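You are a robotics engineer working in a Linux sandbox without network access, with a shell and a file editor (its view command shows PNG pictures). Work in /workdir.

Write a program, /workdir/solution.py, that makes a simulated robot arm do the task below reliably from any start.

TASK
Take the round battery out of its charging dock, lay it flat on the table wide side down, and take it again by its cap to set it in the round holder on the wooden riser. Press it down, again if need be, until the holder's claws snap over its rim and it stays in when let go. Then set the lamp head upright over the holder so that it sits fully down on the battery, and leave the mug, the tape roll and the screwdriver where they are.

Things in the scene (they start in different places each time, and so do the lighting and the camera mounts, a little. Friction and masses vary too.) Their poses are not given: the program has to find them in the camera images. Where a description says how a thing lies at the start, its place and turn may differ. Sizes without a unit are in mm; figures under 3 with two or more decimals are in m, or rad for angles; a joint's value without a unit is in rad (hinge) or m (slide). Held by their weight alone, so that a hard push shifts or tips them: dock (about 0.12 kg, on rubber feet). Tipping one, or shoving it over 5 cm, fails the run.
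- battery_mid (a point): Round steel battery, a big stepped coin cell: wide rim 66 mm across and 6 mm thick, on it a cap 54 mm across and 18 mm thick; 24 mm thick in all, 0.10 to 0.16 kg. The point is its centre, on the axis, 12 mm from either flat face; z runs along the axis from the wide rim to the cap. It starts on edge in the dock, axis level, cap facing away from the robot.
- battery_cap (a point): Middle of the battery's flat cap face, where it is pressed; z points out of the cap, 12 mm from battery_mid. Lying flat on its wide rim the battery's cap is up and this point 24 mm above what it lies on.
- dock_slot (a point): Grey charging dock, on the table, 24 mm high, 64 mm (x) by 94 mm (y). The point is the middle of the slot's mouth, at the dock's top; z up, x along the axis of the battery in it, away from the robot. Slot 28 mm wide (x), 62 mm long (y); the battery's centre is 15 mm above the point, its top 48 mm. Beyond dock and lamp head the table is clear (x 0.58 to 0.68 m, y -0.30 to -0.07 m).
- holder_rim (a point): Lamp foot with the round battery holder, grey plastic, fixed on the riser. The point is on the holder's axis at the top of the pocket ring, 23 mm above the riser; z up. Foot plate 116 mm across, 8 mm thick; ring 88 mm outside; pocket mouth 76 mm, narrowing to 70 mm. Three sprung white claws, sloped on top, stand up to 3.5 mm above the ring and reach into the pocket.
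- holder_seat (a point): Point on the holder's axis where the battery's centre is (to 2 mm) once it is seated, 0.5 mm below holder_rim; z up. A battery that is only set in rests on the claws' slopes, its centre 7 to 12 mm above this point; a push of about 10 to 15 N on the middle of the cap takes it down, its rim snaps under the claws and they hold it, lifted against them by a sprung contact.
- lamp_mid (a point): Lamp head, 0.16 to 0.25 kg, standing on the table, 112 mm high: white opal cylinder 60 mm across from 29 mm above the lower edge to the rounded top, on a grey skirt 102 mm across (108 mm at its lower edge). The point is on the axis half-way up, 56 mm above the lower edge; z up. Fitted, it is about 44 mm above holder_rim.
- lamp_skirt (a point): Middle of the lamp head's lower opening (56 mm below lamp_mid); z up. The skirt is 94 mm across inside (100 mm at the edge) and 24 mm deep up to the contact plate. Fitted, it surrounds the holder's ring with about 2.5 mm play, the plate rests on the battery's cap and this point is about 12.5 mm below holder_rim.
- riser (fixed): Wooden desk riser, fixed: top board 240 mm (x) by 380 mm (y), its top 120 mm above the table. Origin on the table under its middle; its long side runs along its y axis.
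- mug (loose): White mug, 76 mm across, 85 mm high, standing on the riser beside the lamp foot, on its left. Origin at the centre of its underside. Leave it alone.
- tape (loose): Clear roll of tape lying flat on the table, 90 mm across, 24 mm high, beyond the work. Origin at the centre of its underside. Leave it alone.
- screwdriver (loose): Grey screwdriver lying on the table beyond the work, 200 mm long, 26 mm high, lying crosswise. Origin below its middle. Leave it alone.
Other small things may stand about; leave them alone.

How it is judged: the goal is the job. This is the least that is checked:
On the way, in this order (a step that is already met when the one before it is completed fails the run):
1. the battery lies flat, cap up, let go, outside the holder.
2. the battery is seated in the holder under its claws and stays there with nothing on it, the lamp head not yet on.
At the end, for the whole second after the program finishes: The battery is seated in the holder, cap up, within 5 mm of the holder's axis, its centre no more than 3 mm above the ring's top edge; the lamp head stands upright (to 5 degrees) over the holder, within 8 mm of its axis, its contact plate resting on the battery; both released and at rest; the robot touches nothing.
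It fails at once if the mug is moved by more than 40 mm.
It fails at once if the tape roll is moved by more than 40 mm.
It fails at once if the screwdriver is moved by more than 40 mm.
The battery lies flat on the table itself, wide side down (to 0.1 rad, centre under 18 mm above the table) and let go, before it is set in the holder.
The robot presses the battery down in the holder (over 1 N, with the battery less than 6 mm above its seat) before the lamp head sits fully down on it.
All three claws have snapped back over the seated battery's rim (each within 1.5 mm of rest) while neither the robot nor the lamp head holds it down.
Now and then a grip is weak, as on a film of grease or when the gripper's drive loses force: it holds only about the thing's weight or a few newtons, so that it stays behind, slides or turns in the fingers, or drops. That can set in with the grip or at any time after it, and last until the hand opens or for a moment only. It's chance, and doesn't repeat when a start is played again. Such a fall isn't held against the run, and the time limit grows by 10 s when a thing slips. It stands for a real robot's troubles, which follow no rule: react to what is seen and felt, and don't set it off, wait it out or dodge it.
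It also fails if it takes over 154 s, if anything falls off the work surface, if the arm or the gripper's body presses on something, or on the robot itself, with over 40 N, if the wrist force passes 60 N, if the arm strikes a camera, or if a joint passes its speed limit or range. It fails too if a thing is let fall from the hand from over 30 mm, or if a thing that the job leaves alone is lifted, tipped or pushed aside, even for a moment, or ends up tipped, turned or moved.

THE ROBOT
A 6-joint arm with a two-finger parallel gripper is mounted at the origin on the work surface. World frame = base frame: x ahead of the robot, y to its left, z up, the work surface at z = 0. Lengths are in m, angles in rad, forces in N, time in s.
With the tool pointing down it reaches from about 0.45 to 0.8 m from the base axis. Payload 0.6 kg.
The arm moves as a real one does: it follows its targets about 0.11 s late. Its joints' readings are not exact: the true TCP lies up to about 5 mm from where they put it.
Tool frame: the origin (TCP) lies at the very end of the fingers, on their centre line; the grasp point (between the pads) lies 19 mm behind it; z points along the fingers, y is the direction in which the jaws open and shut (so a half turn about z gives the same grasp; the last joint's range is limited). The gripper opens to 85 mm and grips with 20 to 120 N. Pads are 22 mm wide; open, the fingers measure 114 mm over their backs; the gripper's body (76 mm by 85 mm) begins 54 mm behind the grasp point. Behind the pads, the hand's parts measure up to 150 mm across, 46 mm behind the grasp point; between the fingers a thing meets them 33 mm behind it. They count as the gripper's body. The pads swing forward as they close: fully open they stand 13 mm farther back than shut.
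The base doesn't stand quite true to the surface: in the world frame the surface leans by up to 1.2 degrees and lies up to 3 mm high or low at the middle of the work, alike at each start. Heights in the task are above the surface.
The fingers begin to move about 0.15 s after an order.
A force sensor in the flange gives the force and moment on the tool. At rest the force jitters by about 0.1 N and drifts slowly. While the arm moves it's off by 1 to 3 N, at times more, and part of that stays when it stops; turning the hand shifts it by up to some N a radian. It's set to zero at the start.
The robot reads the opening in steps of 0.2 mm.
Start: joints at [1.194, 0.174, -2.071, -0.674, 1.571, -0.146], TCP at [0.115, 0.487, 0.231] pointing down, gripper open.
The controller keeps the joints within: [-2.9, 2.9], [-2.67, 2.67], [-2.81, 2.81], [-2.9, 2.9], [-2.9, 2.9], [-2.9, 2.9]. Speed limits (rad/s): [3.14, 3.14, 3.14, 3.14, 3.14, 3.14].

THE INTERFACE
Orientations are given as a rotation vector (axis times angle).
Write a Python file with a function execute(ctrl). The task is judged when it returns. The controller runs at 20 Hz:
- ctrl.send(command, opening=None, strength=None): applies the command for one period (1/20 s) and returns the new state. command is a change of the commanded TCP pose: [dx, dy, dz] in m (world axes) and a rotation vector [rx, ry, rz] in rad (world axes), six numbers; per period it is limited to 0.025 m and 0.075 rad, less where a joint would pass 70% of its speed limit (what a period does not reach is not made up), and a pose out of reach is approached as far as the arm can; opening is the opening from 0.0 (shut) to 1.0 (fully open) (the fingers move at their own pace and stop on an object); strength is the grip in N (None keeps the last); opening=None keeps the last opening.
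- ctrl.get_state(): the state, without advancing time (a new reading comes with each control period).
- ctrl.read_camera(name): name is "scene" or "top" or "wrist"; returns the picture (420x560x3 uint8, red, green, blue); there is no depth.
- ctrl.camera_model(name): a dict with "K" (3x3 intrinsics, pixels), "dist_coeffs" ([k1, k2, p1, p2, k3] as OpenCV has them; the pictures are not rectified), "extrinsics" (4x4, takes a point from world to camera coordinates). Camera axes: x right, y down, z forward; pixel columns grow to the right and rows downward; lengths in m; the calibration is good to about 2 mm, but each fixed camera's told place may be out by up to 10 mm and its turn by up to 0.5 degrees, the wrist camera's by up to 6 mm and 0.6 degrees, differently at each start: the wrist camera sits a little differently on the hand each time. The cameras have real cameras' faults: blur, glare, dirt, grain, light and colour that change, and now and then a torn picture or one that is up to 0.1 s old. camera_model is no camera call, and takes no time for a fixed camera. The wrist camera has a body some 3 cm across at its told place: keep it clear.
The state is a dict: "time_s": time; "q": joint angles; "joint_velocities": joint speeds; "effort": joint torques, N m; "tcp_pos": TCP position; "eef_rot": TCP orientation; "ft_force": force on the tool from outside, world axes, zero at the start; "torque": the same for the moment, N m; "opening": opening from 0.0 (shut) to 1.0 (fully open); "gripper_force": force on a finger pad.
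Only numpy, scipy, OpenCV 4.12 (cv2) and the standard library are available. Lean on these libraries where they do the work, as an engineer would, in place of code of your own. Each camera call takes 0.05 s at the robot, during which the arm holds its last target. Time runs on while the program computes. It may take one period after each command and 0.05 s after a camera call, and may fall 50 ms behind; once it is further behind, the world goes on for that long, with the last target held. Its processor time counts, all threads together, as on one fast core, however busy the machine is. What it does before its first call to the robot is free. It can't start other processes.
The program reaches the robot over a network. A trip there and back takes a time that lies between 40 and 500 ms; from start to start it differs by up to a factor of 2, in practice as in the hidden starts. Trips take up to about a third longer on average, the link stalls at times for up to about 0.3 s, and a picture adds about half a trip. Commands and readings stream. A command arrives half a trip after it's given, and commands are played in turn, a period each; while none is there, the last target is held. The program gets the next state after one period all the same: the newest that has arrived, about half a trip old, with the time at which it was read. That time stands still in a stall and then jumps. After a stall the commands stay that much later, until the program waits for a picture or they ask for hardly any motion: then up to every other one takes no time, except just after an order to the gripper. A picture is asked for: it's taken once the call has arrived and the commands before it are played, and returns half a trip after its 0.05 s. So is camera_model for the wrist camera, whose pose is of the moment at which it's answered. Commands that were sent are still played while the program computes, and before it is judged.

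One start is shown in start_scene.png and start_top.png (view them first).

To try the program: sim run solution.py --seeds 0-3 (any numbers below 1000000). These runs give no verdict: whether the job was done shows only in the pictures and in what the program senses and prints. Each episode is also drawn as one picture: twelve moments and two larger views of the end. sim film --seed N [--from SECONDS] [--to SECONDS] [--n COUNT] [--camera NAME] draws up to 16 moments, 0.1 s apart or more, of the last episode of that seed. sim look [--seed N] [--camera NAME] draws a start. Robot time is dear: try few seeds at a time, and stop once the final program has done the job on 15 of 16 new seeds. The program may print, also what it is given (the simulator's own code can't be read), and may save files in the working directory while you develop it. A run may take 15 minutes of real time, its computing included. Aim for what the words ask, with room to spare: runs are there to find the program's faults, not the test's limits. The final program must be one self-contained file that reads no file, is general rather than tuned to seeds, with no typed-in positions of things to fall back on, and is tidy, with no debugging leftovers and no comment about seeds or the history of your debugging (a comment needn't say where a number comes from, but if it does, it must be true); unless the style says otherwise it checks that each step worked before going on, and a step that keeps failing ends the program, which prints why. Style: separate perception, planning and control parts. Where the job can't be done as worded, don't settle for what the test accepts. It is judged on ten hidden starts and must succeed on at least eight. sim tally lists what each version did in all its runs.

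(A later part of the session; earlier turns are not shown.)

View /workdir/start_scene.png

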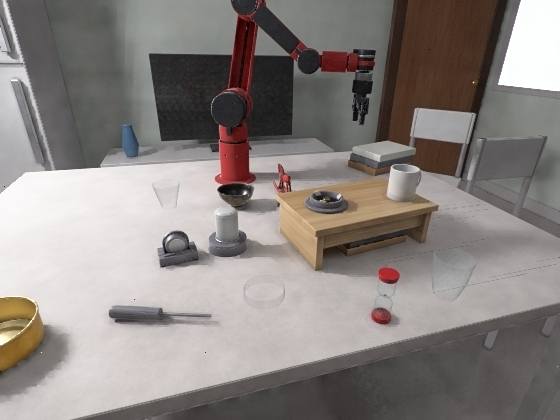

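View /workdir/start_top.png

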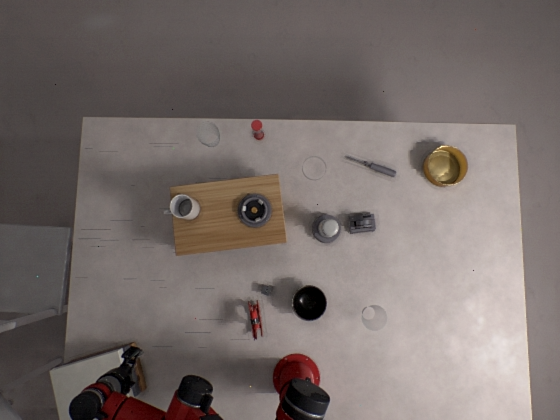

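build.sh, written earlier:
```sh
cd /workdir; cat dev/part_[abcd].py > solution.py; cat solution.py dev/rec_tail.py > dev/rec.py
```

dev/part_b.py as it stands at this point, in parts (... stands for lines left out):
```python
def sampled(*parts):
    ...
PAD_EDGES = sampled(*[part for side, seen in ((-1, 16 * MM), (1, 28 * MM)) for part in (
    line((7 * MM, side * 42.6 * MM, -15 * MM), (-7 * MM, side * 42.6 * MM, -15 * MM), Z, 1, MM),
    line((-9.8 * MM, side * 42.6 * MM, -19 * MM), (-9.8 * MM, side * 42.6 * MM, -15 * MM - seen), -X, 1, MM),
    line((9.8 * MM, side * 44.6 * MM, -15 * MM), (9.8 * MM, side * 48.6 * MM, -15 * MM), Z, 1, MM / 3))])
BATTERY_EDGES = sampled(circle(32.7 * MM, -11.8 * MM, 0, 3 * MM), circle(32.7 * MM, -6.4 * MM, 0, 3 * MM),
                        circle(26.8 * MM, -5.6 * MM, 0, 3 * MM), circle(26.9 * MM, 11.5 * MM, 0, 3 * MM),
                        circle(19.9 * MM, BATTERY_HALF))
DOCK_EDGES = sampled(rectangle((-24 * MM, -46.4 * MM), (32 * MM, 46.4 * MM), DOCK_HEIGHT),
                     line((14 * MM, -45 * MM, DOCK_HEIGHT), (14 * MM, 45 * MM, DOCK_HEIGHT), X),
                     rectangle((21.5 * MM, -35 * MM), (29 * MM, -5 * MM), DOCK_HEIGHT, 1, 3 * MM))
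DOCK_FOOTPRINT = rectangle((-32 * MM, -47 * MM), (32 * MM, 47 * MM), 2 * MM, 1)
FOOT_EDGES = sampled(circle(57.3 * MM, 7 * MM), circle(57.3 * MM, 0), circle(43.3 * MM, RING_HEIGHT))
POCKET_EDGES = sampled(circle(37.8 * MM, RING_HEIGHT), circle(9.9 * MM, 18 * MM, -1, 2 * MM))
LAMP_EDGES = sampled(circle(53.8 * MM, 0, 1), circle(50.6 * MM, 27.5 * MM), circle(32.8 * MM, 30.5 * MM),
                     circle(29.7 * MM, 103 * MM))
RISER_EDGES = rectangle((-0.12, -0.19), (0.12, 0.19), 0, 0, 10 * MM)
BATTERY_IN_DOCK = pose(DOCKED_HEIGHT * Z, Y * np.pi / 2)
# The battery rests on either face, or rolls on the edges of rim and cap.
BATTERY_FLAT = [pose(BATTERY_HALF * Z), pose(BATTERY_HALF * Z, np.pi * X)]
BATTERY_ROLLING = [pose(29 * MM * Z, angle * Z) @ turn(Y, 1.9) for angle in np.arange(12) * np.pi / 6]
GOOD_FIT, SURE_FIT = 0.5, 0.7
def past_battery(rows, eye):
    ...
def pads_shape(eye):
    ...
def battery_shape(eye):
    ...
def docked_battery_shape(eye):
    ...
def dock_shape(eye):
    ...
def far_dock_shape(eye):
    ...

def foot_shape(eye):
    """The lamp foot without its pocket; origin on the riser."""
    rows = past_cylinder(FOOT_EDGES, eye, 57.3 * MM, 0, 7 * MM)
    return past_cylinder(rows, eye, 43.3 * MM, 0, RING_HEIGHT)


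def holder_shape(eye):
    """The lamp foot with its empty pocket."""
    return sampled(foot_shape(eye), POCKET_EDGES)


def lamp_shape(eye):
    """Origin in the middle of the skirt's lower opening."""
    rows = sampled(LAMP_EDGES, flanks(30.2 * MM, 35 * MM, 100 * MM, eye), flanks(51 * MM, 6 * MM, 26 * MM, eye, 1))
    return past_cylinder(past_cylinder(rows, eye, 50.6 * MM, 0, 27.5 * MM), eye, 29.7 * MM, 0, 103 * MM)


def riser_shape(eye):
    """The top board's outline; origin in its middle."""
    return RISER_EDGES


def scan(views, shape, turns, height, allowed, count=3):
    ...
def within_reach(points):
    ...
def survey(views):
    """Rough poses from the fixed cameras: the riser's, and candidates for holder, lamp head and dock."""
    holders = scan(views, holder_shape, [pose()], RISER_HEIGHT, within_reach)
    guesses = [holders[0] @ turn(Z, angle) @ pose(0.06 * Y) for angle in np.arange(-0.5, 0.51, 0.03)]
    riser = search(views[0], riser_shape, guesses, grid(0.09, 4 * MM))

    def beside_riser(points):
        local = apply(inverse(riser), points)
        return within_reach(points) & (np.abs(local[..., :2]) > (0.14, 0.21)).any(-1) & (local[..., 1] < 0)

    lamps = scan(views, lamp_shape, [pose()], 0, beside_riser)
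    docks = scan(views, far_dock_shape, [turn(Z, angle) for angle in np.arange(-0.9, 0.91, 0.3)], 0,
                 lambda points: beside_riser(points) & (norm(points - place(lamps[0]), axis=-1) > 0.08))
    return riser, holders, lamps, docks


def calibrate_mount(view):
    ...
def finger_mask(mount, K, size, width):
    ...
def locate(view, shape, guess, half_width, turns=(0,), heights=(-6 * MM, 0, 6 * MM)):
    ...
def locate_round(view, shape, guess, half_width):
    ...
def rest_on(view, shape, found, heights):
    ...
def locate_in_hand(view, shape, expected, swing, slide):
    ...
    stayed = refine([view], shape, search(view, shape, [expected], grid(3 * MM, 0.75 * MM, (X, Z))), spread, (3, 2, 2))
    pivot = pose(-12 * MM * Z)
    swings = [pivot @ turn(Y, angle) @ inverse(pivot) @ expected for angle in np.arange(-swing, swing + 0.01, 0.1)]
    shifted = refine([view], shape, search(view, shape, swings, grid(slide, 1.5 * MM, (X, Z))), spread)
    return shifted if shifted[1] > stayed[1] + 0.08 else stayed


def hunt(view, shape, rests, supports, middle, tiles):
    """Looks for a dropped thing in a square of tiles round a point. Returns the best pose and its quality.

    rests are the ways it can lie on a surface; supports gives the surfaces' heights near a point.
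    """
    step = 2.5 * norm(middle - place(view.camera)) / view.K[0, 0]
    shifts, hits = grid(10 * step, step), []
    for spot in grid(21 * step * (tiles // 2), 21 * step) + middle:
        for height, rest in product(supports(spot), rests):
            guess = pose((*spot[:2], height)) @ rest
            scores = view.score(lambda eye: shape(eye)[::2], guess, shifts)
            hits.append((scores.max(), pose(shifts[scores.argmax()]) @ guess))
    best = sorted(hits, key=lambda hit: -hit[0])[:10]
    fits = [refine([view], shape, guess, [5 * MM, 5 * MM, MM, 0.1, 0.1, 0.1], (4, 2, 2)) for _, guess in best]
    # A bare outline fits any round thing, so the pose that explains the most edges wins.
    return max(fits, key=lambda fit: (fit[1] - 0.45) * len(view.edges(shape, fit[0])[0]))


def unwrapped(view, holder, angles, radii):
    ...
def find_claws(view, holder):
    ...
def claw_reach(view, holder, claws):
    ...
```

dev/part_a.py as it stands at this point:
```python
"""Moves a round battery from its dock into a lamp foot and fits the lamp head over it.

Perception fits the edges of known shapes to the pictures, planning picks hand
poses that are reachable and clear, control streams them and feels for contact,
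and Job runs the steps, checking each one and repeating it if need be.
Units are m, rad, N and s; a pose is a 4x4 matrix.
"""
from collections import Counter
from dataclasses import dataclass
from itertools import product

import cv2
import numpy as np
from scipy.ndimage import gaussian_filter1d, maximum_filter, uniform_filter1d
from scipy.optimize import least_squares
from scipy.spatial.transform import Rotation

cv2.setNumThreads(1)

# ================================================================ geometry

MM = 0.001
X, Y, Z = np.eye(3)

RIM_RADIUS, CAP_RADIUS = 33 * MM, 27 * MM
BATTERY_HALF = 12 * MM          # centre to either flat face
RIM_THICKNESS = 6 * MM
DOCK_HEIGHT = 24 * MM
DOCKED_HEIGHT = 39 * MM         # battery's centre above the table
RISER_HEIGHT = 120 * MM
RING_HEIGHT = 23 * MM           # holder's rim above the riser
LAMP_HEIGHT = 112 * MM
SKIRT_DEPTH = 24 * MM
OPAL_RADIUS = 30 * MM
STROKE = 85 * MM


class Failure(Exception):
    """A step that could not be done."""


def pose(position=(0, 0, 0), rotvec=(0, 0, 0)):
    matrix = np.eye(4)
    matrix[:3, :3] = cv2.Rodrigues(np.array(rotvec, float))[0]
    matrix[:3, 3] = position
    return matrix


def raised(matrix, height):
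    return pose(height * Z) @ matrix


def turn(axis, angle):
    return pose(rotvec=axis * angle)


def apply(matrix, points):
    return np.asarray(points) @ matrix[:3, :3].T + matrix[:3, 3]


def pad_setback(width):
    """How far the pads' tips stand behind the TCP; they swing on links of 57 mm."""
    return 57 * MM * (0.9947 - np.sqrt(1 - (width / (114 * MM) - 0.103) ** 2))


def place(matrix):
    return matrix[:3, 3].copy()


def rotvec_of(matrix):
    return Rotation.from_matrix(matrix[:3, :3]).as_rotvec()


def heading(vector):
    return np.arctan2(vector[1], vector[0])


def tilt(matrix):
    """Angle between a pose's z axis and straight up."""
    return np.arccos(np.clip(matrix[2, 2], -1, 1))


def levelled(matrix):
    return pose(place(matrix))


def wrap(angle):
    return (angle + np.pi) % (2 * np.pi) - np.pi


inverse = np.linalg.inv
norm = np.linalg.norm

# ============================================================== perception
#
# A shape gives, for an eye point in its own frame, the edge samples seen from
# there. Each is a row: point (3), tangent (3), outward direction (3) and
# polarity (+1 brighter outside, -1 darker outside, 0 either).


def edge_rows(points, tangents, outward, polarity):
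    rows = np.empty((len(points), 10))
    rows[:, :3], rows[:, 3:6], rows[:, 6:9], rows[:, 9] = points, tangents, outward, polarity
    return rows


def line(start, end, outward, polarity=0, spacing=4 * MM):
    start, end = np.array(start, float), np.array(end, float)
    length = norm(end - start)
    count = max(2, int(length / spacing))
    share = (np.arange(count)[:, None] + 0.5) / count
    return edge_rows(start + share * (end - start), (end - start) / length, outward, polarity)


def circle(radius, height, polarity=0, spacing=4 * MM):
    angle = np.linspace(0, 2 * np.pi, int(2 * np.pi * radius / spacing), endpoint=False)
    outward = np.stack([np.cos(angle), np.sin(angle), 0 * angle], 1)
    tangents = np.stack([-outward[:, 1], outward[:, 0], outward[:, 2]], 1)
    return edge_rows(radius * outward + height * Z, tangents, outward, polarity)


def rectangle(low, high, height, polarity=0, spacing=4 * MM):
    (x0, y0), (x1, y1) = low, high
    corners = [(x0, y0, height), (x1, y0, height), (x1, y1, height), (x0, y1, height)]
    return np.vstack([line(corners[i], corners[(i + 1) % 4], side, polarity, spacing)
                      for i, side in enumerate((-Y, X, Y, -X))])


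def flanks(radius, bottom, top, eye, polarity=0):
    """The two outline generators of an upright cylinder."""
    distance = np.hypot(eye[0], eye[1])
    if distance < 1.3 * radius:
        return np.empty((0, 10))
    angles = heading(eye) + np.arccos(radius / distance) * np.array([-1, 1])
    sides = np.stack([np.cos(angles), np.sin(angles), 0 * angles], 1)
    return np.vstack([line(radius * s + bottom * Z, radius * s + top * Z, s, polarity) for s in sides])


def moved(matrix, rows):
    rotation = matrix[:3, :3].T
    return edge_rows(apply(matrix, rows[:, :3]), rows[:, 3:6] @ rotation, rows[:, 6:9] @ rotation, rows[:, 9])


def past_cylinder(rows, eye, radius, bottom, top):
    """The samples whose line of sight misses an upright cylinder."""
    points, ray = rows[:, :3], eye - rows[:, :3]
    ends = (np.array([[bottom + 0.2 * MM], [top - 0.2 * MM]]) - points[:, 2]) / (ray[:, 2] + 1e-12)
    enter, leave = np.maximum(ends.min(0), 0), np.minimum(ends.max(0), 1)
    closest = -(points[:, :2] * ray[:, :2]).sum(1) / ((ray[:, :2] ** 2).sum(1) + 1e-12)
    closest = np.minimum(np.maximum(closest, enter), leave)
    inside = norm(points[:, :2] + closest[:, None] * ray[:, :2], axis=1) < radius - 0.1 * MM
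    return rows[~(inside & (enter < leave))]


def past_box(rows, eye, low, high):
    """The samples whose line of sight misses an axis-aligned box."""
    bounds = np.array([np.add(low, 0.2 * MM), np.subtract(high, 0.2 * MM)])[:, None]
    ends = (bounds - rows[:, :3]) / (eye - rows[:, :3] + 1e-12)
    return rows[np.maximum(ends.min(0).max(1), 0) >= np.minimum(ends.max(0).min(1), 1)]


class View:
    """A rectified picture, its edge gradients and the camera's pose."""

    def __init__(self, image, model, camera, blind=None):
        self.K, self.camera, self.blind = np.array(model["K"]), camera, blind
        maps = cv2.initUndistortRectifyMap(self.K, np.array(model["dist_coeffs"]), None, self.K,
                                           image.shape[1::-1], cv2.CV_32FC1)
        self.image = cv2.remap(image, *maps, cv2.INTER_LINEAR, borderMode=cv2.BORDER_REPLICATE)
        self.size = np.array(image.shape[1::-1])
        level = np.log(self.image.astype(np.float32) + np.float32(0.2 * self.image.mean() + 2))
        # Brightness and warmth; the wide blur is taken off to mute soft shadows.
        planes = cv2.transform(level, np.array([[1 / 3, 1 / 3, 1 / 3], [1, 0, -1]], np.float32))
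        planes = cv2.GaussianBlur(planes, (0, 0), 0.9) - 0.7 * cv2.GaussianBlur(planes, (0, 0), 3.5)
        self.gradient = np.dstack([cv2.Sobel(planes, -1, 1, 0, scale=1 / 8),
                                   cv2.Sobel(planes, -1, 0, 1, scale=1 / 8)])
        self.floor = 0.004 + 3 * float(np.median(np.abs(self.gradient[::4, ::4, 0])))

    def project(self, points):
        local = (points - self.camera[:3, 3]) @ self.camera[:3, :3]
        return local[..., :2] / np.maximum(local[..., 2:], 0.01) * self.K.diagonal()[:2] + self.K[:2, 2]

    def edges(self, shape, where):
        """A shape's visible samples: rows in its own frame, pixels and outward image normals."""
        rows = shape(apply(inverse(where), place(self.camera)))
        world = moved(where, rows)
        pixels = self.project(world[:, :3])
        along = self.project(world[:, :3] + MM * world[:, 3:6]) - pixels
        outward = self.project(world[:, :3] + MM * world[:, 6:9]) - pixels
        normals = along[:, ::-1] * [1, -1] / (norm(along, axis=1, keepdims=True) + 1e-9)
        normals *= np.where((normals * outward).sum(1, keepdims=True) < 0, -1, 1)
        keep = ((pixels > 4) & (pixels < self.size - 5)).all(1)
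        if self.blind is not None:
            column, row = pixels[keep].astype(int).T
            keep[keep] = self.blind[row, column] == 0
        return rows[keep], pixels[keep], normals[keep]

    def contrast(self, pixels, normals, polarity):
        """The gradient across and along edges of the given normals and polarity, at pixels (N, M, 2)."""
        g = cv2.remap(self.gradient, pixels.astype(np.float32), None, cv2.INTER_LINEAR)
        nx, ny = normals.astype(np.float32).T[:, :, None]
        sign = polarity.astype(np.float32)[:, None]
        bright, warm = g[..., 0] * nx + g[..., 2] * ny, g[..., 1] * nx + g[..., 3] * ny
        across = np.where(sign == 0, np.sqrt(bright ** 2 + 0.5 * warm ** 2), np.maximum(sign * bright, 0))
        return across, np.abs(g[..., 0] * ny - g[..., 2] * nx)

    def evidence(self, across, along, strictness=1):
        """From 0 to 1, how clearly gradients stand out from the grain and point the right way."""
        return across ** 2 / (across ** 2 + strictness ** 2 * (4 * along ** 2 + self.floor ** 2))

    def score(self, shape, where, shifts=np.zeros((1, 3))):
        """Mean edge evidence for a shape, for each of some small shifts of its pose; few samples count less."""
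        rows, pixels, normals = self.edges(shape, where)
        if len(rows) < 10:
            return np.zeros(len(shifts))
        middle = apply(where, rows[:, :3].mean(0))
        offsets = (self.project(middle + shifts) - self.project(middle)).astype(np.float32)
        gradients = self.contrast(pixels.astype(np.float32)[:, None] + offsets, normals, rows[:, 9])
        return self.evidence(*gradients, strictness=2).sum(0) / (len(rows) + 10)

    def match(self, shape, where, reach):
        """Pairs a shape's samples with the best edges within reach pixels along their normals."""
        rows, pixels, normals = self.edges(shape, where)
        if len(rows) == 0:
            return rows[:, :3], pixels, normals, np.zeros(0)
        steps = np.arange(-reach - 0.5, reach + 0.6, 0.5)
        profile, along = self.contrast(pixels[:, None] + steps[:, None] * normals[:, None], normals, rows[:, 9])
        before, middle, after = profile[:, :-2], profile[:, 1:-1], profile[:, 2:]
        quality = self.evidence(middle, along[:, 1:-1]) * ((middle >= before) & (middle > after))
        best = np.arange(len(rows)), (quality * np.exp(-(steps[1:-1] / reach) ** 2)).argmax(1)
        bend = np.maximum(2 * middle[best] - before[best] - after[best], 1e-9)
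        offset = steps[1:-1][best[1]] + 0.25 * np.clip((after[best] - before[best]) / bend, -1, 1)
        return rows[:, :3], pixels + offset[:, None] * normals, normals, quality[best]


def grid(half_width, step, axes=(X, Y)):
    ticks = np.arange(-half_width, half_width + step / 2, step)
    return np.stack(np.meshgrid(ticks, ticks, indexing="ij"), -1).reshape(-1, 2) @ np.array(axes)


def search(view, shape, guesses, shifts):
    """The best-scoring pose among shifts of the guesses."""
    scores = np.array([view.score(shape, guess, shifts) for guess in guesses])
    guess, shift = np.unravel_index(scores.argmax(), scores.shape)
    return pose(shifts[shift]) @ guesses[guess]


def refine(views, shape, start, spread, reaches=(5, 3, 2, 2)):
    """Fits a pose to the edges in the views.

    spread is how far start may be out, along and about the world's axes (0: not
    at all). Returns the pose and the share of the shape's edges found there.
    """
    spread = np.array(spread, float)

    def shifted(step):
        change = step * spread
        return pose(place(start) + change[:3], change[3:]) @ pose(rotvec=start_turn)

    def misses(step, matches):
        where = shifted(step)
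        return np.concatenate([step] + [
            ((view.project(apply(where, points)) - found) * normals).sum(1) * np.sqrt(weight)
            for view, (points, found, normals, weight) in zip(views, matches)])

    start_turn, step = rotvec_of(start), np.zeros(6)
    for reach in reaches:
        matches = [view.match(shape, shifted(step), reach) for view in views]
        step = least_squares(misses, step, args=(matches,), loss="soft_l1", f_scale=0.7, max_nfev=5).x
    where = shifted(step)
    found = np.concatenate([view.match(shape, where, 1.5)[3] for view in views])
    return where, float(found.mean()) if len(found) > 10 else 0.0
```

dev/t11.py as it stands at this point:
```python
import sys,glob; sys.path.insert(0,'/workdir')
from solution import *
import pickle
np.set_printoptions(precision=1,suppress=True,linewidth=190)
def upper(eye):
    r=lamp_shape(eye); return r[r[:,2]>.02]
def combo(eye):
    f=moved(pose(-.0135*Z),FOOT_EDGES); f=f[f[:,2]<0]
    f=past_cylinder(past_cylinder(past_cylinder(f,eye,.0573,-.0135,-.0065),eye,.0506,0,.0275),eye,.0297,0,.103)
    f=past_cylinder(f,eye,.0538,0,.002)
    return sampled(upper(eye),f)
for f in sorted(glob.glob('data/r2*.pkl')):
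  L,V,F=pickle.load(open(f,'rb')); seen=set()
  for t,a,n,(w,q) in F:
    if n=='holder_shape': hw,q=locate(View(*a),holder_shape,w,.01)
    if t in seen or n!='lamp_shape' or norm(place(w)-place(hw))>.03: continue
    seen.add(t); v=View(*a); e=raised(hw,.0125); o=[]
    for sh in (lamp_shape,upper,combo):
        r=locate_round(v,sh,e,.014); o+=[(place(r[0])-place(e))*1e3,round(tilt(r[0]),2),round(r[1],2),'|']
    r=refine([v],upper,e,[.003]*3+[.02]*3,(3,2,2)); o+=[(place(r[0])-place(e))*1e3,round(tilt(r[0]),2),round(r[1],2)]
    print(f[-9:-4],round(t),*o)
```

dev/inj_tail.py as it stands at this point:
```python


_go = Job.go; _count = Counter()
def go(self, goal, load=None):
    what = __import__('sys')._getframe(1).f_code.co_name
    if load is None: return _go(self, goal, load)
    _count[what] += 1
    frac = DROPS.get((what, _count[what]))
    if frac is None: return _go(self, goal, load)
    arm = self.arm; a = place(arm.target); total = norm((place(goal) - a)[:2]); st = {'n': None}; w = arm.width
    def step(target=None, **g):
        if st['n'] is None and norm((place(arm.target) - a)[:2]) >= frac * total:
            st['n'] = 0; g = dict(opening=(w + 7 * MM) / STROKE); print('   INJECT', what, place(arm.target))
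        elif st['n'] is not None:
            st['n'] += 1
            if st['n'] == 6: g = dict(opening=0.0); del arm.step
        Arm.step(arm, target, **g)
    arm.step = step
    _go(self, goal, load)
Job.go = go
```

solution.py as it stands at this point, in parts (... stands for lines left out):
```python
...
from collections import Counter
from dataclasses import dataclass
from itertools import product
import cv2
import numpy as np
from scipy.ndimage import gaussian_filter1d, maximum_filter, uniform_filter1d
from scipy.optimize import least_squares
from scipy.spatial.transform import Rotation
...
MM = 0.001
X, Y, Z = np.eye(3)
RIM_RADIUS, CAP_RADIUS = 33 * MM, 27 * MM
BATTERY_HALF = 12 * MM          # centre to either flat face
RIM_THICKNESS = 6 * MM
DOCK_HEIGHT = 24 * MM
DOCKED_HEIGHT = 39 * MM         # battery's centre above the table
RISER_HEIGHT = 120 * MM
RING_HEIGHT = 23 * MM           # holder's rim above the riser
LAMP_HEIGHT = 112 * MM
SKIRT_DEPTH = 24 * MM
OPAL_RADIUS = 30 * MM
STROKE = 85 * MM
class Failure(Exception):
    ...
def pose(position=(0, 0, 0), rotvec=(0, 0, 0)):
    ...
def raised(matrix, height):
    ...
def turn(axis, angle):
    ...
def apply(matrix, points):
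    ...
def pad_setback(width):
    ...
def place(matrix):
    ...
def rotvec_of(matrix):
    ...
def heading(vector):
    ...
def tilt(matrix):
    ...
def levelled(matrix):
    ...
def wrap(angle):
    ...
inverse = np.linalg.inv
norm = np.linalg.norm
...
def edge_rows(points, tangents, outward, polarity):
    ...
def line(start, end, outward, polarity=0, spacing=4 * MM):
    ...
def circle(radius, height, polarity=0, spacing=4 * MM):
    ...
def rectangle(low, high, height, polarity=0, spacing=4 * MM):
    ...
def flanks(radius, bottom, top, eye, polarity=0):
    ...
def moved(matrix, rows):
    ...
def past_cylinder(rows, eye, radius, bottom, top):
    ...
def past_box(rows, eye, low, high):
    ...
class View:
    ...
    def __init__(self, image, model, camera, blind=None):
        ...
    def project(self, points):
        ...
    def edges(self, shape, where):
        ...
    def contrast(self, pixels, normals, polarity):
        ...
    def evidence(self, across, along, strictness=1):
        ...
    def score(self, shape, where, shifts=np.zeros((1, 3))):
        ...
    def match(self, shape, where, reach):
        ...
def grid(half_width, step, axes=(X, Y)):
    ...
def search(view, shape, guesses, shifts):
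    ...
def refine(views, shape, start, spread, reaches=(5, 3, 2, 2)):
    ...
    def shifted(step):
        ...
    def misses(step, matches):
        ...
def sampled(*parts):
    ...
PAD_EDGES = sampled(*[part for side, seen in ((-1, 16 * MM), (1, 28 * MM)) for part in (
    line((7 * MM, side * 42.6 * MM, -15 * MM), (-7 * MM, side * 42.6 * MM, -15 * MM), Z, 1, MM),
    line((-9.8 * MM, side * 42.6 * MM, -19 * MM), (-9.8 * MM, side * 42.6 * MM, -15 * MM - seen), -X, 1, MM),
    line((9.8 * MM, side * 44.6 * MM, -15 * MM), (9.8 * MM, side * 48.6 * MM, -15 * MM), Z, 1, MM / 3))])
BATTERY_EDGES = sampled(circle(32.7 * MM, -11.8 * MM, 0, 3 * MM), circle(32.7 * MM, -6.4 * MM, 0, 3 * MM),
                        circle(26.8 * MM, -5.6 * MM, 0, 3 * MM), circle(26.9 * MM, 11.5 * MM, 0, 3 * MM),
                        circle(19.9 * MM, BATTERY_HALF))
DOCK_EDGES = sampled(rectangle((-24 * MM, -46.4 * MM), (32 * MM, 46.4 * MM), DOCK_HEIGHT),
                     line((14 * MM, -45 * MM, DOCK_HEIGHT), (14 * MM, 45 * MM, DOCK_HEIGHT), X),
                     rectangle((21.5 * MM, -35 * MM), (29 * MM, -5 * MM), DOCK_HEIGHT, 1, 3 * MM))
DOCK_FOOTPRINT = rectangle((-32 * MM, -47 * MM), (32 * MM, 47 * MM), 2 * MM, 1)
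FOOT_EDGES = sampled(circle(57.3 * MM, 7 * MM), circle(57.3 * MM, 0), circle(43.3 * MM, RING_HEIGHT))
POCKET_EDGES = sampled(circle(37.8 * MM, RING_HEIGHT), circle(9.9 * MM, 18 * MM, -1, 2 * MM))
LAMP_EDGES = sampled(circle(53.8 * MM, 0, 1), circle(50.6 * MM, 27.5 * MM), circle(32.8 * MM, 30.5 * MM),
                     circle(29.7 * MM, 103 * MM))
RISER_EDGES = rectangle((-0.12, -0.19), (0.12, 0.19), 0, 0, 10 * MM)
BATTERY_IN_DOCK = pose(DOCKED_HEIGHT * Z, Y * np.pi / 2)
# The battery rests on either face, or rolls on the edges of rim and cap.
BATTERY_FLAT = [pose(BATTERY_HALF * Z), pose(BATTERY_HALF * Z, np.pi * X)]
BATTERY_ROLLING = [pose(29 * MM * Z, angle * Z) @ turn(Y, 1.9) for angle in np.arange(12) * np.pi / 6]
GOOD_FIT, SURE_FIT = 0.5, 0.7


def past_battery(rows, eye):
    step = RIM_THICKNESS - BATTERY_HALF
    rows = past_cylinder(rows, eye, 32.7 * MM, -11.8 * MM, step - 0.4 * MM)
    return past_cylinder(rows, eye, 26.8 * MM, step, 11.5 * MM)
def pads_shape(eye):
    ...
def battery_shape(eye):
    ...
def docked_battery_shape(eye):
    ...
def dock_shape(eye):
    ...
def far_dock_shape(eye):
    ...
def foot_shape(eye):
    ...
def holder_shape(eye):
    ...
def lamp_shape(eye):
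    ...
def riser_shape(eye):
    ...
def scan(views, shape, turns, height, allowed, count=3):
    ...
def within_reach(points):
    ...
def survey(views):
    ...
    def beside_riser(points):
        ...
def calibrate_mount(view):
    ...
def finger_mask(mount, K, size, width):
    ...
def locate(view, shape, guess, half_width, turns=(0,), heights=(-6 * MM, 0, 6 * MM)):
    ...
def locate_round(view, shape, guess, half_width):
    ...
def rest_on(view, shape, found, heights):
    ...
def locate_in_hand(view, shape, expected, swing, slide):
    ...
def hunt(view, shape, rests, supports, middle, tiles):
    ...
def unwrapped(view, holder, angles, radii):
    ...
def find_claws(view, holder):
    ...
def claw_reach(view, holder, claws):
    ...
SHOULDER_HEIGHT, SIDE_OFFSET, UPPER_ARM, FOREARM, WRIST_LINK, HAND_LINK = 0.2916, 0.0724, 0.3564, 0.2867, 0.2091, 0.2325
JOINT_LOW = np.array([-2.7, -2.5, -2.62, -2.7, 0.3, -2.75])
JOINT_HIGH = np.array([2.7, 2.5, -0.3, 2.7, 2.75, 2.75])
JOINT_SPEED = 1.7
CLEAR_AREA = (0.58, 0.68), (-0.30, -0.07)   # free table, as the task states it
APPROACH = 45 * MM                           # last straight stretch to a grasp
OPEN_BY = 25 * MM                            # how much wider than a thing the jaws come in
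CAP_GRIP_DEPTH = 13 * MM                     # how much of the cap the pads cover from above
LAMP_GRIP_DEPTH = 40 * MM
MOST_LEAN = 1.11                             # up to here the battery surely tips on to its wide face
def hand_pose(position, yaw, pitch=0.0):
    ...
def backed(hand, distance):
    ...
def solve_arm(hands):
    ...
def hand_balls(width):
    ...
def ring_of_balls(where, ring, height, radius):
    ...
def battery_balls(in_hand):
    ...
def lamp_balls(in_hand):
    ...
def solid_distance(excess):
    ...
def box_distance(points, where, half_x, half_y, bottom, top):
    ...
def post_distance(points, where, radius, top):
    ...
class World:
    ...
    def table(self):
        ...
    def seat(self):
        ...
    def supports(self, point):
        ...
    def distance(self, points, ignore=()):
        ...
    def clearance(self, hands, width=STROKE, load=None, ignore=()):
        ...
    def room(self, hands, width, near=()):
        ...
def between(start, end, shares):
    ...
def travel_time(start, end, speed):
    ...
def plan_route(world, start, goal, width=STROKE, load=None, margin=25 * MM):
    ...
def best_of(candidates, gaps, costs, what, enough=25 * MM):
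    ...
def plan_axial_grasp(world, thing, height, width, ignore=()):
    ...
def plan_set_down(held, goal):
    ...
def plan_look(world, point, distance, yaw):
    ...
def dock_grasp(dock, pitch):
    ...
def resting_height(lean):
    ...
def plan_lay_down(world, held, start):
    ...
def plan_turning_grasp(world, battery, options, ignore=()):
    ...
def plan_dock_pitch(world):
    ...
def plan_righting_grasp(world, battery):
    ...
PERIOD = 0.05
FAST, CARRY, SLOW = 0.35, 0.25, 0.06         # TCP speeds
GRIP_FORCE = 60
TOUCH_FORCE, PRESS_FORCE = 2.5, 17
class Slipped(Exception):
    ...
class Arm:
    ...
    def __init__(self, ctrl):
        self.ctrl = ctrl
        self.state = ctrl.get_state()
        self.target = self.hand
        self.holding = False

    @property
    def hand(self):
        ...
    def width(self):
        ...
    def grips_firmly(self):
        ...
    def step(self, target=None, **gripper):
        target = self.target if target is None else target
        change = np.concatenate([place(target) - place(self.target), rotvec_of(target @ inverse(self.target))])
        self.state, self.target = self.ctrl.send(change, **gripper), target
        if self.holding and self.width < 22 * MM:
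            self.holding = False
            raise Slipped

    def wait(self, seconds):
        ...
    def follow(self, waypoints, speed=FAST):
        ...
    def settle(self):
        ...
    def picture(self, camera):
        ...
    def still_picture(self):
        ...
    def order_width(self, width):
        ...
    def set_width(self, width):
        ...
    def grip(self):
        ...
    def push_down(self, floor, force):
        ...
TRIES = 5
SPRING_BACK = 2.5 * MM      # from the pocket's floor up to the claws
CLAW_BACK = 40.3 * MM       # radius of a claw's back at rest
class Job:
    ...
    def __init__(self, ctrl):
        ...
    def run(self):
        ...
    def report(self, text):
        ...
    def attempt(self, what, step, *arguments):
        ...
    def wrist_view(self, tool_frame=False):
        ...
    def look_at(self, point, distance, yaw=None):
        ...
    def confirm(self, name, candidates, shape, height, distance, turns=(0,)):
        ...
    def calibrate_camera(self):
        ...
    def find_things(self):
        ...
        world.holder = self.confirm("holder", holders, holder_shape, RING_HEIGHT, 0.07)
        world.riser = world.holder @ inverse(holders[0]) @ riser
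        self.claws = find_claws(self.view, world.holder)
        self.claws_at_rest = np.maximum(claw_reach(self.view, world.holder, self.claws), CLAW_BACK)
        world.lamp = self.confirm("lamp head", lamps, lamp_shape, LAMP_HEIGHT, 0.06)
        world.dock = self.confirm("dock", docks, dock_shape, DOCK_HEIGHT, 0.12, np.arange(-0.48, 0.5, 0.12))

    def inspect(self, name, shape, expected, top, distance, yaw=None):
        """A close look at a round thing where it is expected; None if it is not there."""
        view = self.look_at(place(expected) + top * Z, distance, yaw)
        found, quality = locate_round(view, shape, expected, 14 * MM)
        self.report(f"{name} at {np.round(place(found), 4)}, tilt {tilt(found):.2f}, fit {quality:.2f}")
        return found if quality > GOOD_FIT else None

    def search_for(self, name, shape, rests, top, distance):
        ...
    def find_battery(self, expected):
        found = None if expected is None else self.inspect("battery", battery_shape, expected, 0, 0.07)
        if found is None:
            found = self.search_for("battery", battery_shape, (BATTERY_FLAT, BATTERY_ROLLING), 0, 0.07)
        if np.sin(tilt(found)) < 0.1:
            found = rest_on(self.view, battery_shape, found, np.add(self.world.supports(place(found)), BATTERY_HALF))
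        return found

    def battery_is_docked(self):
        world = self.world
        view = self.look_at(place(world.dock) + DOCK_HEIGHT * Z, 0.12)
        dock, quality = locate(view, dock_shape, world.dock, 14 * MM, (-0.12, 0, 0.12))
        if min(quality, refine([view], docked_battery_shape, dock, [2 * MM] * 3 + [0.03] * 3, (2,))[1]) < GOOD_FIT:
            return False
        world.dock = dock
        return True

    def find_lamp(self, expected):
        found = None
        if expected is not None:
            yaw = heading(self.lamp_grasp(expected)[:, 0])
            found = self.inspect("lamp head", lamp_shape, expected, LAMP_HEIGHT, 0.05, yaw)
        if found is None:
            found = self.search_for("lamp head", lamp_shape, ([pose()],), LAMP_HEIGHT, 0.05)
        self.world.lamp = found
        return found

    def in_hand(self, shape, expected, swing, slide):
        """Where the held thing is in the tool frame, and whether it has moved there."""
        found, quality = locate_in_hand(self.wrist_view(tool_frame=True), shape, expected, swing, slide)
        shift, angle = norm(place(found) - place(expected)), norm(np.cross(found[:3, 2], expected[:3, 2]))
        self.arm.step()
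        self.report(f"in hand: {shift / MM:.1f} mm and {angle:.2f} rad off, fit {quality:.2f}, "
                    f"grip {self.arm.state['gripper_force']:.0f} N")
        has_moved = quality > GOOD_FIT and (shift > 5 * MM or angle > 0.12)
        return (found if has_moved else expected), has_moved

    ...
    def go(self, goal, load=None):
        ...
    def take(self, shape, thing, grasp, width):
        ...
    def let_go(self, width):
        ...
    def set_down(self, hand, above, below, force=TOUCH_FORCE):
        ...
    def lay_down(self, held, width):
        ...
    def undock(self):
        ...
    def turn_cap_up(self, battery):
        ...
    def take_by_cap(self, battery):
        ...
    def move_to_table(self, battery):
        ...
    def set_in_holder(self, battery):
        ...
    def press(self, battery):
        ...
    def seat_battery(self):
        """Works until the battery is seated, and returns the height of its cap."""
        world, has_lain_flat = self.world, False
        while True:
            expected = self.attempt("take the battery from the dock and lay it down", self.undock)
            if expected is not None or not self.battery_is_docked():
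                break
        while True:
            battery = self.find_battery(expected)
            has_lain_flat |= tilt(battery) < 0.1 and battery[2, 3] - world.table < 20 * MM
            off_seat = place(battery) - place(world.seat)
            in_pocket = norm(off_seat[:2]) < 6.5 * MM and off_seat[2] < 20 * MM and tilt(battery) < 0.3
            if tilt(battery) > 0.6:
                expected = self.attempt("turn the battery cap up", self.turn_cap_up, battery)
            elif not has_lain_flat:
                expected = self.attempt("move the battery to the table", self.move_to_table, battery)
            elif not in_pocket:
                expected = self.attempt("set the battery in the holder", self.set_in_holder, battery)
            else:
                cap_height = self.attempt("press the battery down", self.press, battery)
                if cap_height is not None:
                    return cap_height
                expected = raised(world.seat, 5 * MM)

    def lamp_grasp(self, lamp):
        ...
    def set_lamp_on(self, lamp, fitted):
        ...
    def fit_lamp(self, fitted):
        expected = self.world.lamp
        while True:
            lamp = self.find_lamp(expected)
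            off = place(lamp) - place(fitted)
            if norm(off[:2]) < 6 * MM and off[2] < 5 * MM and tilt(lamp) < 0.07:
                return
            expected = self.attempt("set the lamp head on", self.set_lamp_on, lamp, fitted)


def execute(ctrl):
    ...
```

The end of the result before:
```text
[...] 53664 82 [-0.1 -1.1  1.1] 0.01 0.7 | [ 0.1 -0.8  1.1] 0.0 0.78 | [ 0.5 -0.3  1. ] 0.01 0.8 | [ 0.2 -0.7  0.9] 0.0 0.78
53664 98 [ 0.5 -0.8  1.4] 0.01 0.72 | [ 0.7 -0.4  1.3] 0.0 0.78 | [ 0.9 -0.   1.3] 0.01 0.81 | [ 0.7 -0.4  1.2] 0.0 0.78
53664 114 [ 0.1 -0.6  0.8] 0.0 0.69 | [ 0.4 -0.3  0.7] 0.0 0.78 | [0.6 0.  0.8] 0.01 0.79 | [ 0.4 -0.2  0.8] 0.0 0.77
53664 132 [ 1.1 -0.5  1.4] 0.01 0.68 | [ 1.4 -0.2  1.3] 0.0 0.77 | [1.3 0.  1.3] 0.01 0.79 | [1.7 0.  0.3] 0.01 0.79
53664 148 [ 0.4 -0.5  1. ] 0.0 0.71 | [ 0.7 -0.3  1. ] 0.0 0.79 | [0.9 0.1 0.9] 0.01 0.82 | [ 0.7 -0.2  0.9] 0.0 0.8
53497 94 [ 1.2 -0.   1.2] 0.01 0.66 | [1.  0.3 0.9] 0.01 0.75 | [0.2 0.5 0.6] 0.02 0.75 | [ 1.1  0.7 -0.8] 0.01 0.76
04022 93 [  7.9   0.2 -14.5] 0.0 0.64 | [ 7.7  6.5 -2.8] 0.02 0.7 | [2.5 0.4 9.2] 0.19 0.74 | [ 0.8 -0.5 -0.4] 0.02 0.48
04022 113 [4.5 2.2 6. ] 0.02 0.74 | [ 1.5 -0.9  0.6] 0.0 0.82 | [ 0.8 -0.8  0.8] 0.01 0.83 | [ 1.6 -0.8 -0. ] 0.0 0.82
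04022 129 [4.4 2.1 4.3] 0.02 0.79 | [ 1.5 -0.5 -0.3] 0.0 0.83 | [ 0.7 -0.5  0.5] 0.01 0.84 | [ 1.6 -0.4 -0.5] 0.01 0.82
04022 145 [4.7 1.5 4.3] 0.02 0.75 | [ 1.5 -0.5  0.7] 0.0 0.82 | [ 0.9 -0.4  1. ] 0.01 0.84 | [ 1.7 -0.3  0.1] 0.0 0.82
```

```bash
cd /workdir; python3 - <<'E'
s=open('dev/part_b.py').read()
s=s.replace('''def riser_shape''','''def lamp_top_shape(eye):
    """The lamp head without its lower edge, which on the holder is lost against the foot."""
    rows = lamp_shape(eye)
    return rows[rows[:, 2] > 20 * MM]


def riser_shape''')
s=s.replace('''FOOT_EDGES = sampled(circle(57.3 * MM, 7 * MM), circle(57.3 * MM, 0), circle(43.3 * MM, RING_HEIGHT))
POCKET_EDGES = sampled(circle(37.8 * MM, RING_HEIGHT), circle(9.9 * MM, 18 * MM, -1, 2 * MM))''','''FOOT_EDGES = sampled(circle(57.3 * MM, 7 * MM), circle(57.3 * MM, 0), circle(43.3 * MM, RING_HEIGHT))
MOUTH_EDGES = circle(37.8 * MM, RING_HEIGHT)
CONTACT_EDGES = circle(9.9 * MM, 18 * MM, -1, 2 * MM)''')
s=s.replace("sampled(foot_shape(eye), POCKET_EDGES)","sampled(foot_shape(eye), MOUTH_EDGES, CONTACT_EDGES)")
s=s.replace('''def hunt(view, shape, rests, supports, middle, tiles):''','''def hunt(view, shape, rests, supports, plausible, middle, tiles):''')
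s=s.replace('''    rests are the ways it can lie on a surface; supports gives the surfaces' heights near a point.
''','''    rests are the ways it can lie on a surface, supports gives the surfaces' heights near
    a point, and plausible rules out poses at which something else is seen.
''')
s=s.replace('''    best = sorted(hits, key=lambda hit: -hit[0])[:10]
    fits = [refine([view], shape, guess, [5 * MM, 5 * MM, MM, 0.1, 0.1, 0.1], (4, 2, 2)) for _, guess in best]
''','''    best = islice(filter(plausible, (guess for _, guess in sorted(hits, key=lambda hit: -hit[0]))), 10)
    fits = [refine([view], shape, guess, [5 * MM, 5 * MM, MM, 0.1, 0.1, 0.1], (4, 2, 2)) for guess in best]
''')
s=s.replace('''    return max(fits, key=lambda fit: (fit[1] - 0.45) * len(view.edges(shape, fit[0])[0]))
''','''    return max(fits, key=lambda fit: (fit[1] - 0.45) * len(view.edges(shape, fit[0])[0]), default=(None, 0))


def shows(view, edges, where):
    """Whether a view shows some edges of a thing whose pose is known."""
    found = view.match(lambda eye: edges, where, 2)[3]
    return len(found) > 10 and found.mean() > 0.55
''')
open('dev/part_b.py','w').write(s)
s=open('dev/part_a.py').read()
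s=s.replace("import product","import islice, product")
open('dev/part_a.py','w').write(s)
E
sh dev/build.sh; cat > dev/t12.py <<'E'
import sys,glob; sys.path.insert(0,'/workdir')
from solution import *
import pickle
for f in sorted(glob.glob('data/r2*.pkl')):
  L,V,F=pickle.load(open(f,'rb')); seen=set(); hw=None; o=[]
  for t,a,n,(w,q) in F:
    if n=='holder_shape': hw,q=locate(View(*a),holder_shape,w,.01)
    if hw is None or t in seen or norm(place(w)-place(hw))>.05: continue
    seen.add(t); v=View(*a)
    o.append(n[:4]+' '+'/'.join('%.2f'%v.match(lambda e:E,hw,2)[3].mean() for E in (MOUTH_EDGES,circle(.0433,.023),CONTACT_EDGES)))
  print(f[-9:-4],*o,sep='  ')
E
OMP_NUM_THREADS=1 python3 dev/t12.py
```

```text
13892  hold 0.71/0.84/0.92
59604  hold 0.69/0.82/0.92  batt 0.85/0.78/0.16  batt 0.86/0.82/0.17
95364  hold 0.72/0.93/0.95  batt 0.85/0.89/0.00  batt 0.82/0.90/0.07  lamp 0.29/0.14/0.05
00644  hold 0.79/0.82/0.93  batt 0.81/0.74/0.15  batt 0.80/0.80/0.07  lamp 0.26/0.21/0.16
10394  hold 0.79/0.80/0.94  batt 0.80/0.79/0.03  batt 0.79/0.78/0.11  batt 0.77/0.77/0.05  lamp 0.28/0.17/0.19
53664  hold 0.72/0.82/0.91  batt 0.84/0.73/0.02  batt 0.82/0.76/0.06  lamp 0.24/0.16/0.19  lamp 0.23/0.18/0.17  lamp 0.24/0.17/0.25  lamp 0.19/0.15/0.17  lamp 0.22/0.18/0.21
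18887  hold 0.69/0.86/0.94
53497  hold 0.68/0.81/0.89  batt 0.85/0.77/0.04  foot 0.78/0.80/0.02  lamp 0.34/0.17/0.11
04022  hold 0.78/0.81/0.89  batt 0.78/0.77/0.04  foot 0.78/0.82/0.02  lamp 0.61/0.86/0.00  lamp 0.21/0.14/0.16  lamp 0.21/0.16/0.18  lamp 0.23/0.13/0.20
```

```bash
cd /workdir; python3 - <<'E'
s=open('dev/part_d.py').read()
i=s.index('    def inspect(');j=s.index('    def battery_is_docked')
s=s[:i]+'''    def could_be_battery(self, where):
        world = self.world
        if apart(where, world.holder) < 25 * MM:
            return not shows(self.view, CONTACT_EDGES, world.holder)
        return apart(where, world.lamp) > 45 * MM

    def could_be_lamp(self, where):
        return apart(where, self.world.holder) > 25 * MM or not shows(self.view, MOUTH_EDGES, self.world.holder)

    def judge(self, name, shape, guess, plausible):
        """Fits a round thing near a guess in the latest view; None if it is not there."""
        found, quality = locate_round(self.view, shape, guess, 14 * MM)
        self.report(f"{name} at {np.round(place(found), 4)}, tilt {tilt(found):.2f}, fit {quality:.2f}")
        return found if quality > GOOD_FIT and plausible(found) else None

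    def search_for(self, name, shape, rests, plausible, top):
        """Finds a dropped thing: where it left the hand first, then all over the work."""
        world = self.world
        spots = [self.arm.last_held_at.copy(), np.append(np.mean(CLEAR_AREA, axis=1), 0), place(world.dock),
                 (place(world.dock) + place(world.holder)) / 2, place(world.holder)]
        for spot in spots:
            spot[2] = world.supports(spot)[0]
            view = self.look_at(spot, 0.2 + top)
            for ways in rests:
                guess, quality = hunt(view, shape, ways, world.supports, plausible, spot, 7)
                if quality > GOOD_FIT + 0.1:
                    close = self.look_at(apply(guess, top * Z), 0.07)
                    guess, quality = hunt(close, shape, sum(rests, []), world.supports, plausible, place(guess), 1)
                    found = self.judge(name, shape, guess, plausible) if quality > GOOD_FIT + 0.1 else None
                    if found is not None:
                        return found
                    self.view = view
        raise Failure(f"the {name} is lost")

    def find_battery(self, expected):
        found = None
        if expected is not None:
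            self.look_at(place(expected), 0.07)
            found = self.judge("battery", battery_shape, expected, self.could_be_battery)
        if found is None:
            found = self.search_for("battery", battery_shape, (BATTERY_FLAT, BATTERY_ROLLING), self.could_be_battery, 0)
        if np.sin(tilt(found)) < 0.1:
            found = rest_on(self.view, battery_shape, found, np.add(self.world.supports(place(found)), BATTERY_HALF))
        return found

'''+s[j:]
i=s.index('    def find_lamp(');j=s.index('    def in_hand')
s=s[:i]+'''    def find_lamp(self, expected):
        found = None
        if expected is not None:
            shape = lamp_top_shape if apart(expected, self.world.holder) < 40 * MM else lamp_shape
            self.look_at(apply(expected, LAMP_HEIGHT * Z), 0.05, heading(self.lamp_grasp(expected)[:, 0]))
            found = self.judge("lamp head", shape, expected, self.could_be_lamp)
        if found is None:
            found = self.search_for("lamp head", lamp_top_shape, (LAMP_STANDING,), self.could_be_lamp, LAMP_HEIGHT)
        self.world.lamp = found
        return found

'''+s[j:]
s=s.replace('''        self.holding = False

    @property
    def hand''','''        self.holding, self.last_held_at = False, place(self.hand)

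    @property
    def hand''')
s=s.replace('''        if self.holding and self.width < 22 * MM:''','''        if self.holding and self.width > 45 * MM:
            self.last_held_at = place(self.hand)
        if self.holding and self.width < 22 * MM:''')
s=s.replace('''            off_seat = place(battery) - place(world.seat)
            in_pocket = norm(off_seat[:2]) < 6.5 * MM and off_seat[2] < 20 * MM and tilt(battery) < 0.3
''','''            in_pocket = apart(battery, world.seat) < 6.5 * MM and tilt(battery) < 0.3
''')
s=s.replace('''            off = place(lamp) - place(fitted)
            if norm(off[:2]) < 6 * MM and off[2] < 5 * MM and tilt(lamp) < 0.07:''','''            if apart(lamp, fitted) < 6 * MM and lamp[2, 3] - fitted[2, 3] < 5 * MM and tilt(lamp) < 0.07:''')
open('dev/part_d.py','w').write(s)
s=open('dev/part_a.py').read()
s=s.replace('''def tilt(''','''def apart(first, second):
    """Level distance between two poses."""
    return norm(first[:2, 3] - second[:2, 3])


def tilt(''')
open('dev/part_a.py','w').write(s)
s=open('dev/part_b.py').read()
s=s.replace('''GOOD_FIT, SURE_FIT =''','''LAMP_STANDING = [pose()]
GOOD_FIT, SURE_FIT =''')
open('dev/part_b.py','w').write(s)
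s=open('dev/inj_tail.py').read()
s=s.replace('''    arm = self.arm;''','''    if frac < 0:
        frac = 0.99; g2 = self.arm.target.copy(); g2[:2, 3] = goal[:2, 3]; g2[2, 3] -= .01; self.arm.follow([pose(place(g2) - place(self.arm.target) + .01*Z) @ self.arm.target], CARRY)
        self.arm.wait(.4); print('   INJECT unturned'); w = self.arm.width
        self.arm.step(opening=(w + 20 * MM) / STROKE); self.arm.wait(.5); self.arm.follow([raised(self.arm.target, .05)]); self.arm.step(opening=0.0); self.arm.wait(3)
    arm = self.arm;''')
open('dev/inj_tail.py','w').write(s)
E
sh dev/build.sh
mk(){ (cat solution.py; echo "DROPS = $2"; cat dev/inj_tail.py dev/rec_tail.py) > dev/inj$1.py; }
mk A "{('lay_down',1):-1}"; mk B "{('set_in_holder',1):.8,('set_lamp_on',1):.3}"; mk C "{('set_in_holder',1):.5,('set_lamp_on',1):.55}"
sim run dev/injA.py --seeds 10 > a.log & sim run dev/injB.py --seeds 7 > b.log &  sim run dev/injC.py --seeds 15 > c.log; wait; cat a.log b.log c.log
```

```text
seed 10: ran (31.14 s, 4.58 s of it while the program computed)
  peaks (forces smoothed over 0.04 s; joint_speed as a share of its limit): {'wrist_N': 6.08, 'joint_speed': 0.45}
  printed:
       9.8 s  holder at [0.585 0.132 0.123], fit 0.84
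      13.0 s  lamp head at [ 0.416 -0.401  0.001], fit 0.84
      15.2 s  dock at [ 0.391 -0.175  0.002], fit 0.77
      15.2 s  take the battery from the dock and lay it down
      22.3 s  in hand: 1.7 mm and 0.01 rad off, fit 0.69, grip 62 N
       INJECT unturned
      28.7 s  it slipped out of the hand
    Stopped: there is no clear way for the hand.
    /workdir/data/r219854840.pkl
seed 10 drawn, picture: /workdir/pics/film_33_10.png
1 run
seed 7: ran (150.29 s, 5.83 s of it while the program computed)
  peaks (forces smoothed over 0.04 s; joint_speed as a share of its limit): {'wrist_N': 21.27, 'joint_speed': 0.48}
  printed:
      10.4 s  holder at [0.578 0.325 0.126], fit 0.80
      14.4 s  lamp head at [ 0.553 -0.414 -0.   ], fit 0.84
      16.9 s  dock at [ 0.429 -0.25   0.001], fit 0.79
      16.9 s  take the battery from the dock and lay it down
      24.6 s  in hand: 1.4 mm and 0.00 rad off, fit 0.74, grip 62 N
      28.8 s  in hand: 1.9 mm and 0.01 rad off, fit 0.90, grip 63 N
      32.9 s  set down -0.3 mm from the expected height, 2.6 N
      37.5 s  battery at [ 0.6   -0.234  0.013], tilt 0.01, fit 0.84
      37.5 s  set the battery in the holder
      42.1 s  in hand: 0.3 mm and 0.03 rad off, fit 0.70, grip 17 N
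      43.4 s  no good grip at 50.2 mm
      46.9 s  battery at [ 0.599 -0.234  0.012], tilt 0.02, fit 0.85
      46.9 s  set the battery in the holder
      51.7 s  in hand: 0.5 mm and 0.03 rad off, fit 0.67, grip 65 N
       INJECT set_in_holder [0.582 0.214 0.183]
      56.9 s  it slipped out of the hand
      62.0 s  battery at [0.58  0.235 0.14 ], tilt 0.10, fit 0.79
      62.0 s  set the battery in the holder
      66.9 s  in hand: 1.8 mm and 0.19 rad off, fit 0.72, grip 63 N
      70.3 s  no good grip at 51.5 mm
      73.8 s  battery at [0.581 0.234 0.141], tilt 0.10, fit 0.78
      73.8 s  set the battery in the holder
      78.7 s  in hand: 1.1 mm and 0.02 rad off, fit 0.67, grip 62 N
      81.5 s  in hand: 0.4 mm and 0.11 rad off, fit 0.84, grip 62 N
      87.1 s  set down -1.5 mm from the expected height, 2.6 N
      90.6 s  battery at [0.578 0.327 0.16 ], tilt 0.03, fit 0.72
      90.6 s  press the battery down
     102.1 s  pressed with 17.2 N to -1.9 mm
     109.1 s  it stays down, claws [-0.4 -0.5 -0.3] mm out
     113.1 s  lamp head at [ 0.554 -0.413  0.001], tilt 0.01, fit 0.84
     113.1 s  set the lamp head on
     118.0 s  in hand: 0.4 mm and 0.01 rad off, fit 0.68, grip 65 N
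       INJECT set_lamp_on [ 0.561 -0.187  0.173]
     121.2 s  it slipped out of the hand
     126.7 s  lamp head at [ 0.563 -0.155  0.003], tilt 0.01, fit 0.82
     126.7 s  set the lamp head on
     131.7 s  in hand: 1.7 mm and 0.01 rad off, fit 0.70, grip 65 N
     136.4 s  in hand: 1.1 mm and 0.01 rad off, fit 0.73, grip 65 N
     145.2 s  set down +0.1 mm from the expected height, 5.0 N
     148.6 s  lamp head at [0.579 0.325 0.137], tilt 0.01, fit 0.81
     148.6 s  done
    /workdir/data/r219967804.pkl
seed 7 drawn, picture: /workdir/pics/film_34_7.png
1 run
seed 15: ran (104.99 s, 9.03 s of it while the program computed)
  peaks (forces smoothed over 0.04 s; joint_speed as a share of its limit): {'wrist_N': 7.53, 'joint_speed': 0.5}
  printed:
       9.2 s  holder at [0.546 0.156 0.123], fit 0.84
      12.6 s  lamp head at [ 0.561 -0.441 -0.001], fit 0.77
      15.0 s  dock at [ 0.418 -0.177  0.001], fit 0.77
      15.0 s  take the battery from the dock and lay it down
      21.9 s  in hand: 2.6 mm and 0.02 rad off, fit 0.67, grip 62 N
      25.8 s  in hand: 0.7 mm and 0.01 rad off, fit 0.82, grip 63 N
      29.6 s  set down -1.3 mm from the expected height, 2.7 N
      33.6 s  battery at [ 0.601 -0.234  0.013], tilt 0.03, fit 0.70
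      33.6 s  set the battery in the holder
      38.0 s  in hand: 1.5 mm and 0.01 rad off, fit 0.68, grip 65 N
       INJECT set_in_holder [ 0.573 -0.037  0.171]
      41.2 s  it slipped out of the hand
      54.8 s  battery at [ 0.417 -0.179  0.065], tilt 1.90, fit 0.77
      54.8 s  turn the battery cap up
      59.9 s  no good grip at 0.0 mm
      64.6 s  battery at [ 0.417 -0.179  0.066], tilt 1.91, fit 0.76
      64.6 s  turn the battery cap up
      69.6 s  no good grip at 0.0 mm
      74.3 s  battery at [ 0.418 -0.179  0.066], tilt 1.91, fit 0.75
      74.3 s  turn the battery cap up
      79.3 s  no good grip at 0.0 mm
      84.0 s  battery at [ 0.417 -0.179  0.065], tilt 1.91, fit 0.76
      84.0 s  turn the battery cap up
      89.0 s  no good grip at 0.0 mm
      93.8 s  battery at [ 0.417 -0.179  0.065], tilt 1.91, fit 0.76
      93.8 s  turn the battery cap up
      98.7 s  no good grip at 0.0 mm
     103.4 s  battery at [ 0.417 -0.178  0.065], tilt 1.91, fit 0.75
    Stopped: could not turn the battery cap up in 5 tries.
    /workdir/data/r219919790.pkl
seed 15 drawn, picture: /workdir/pics/film_35_15.png
1 run
```

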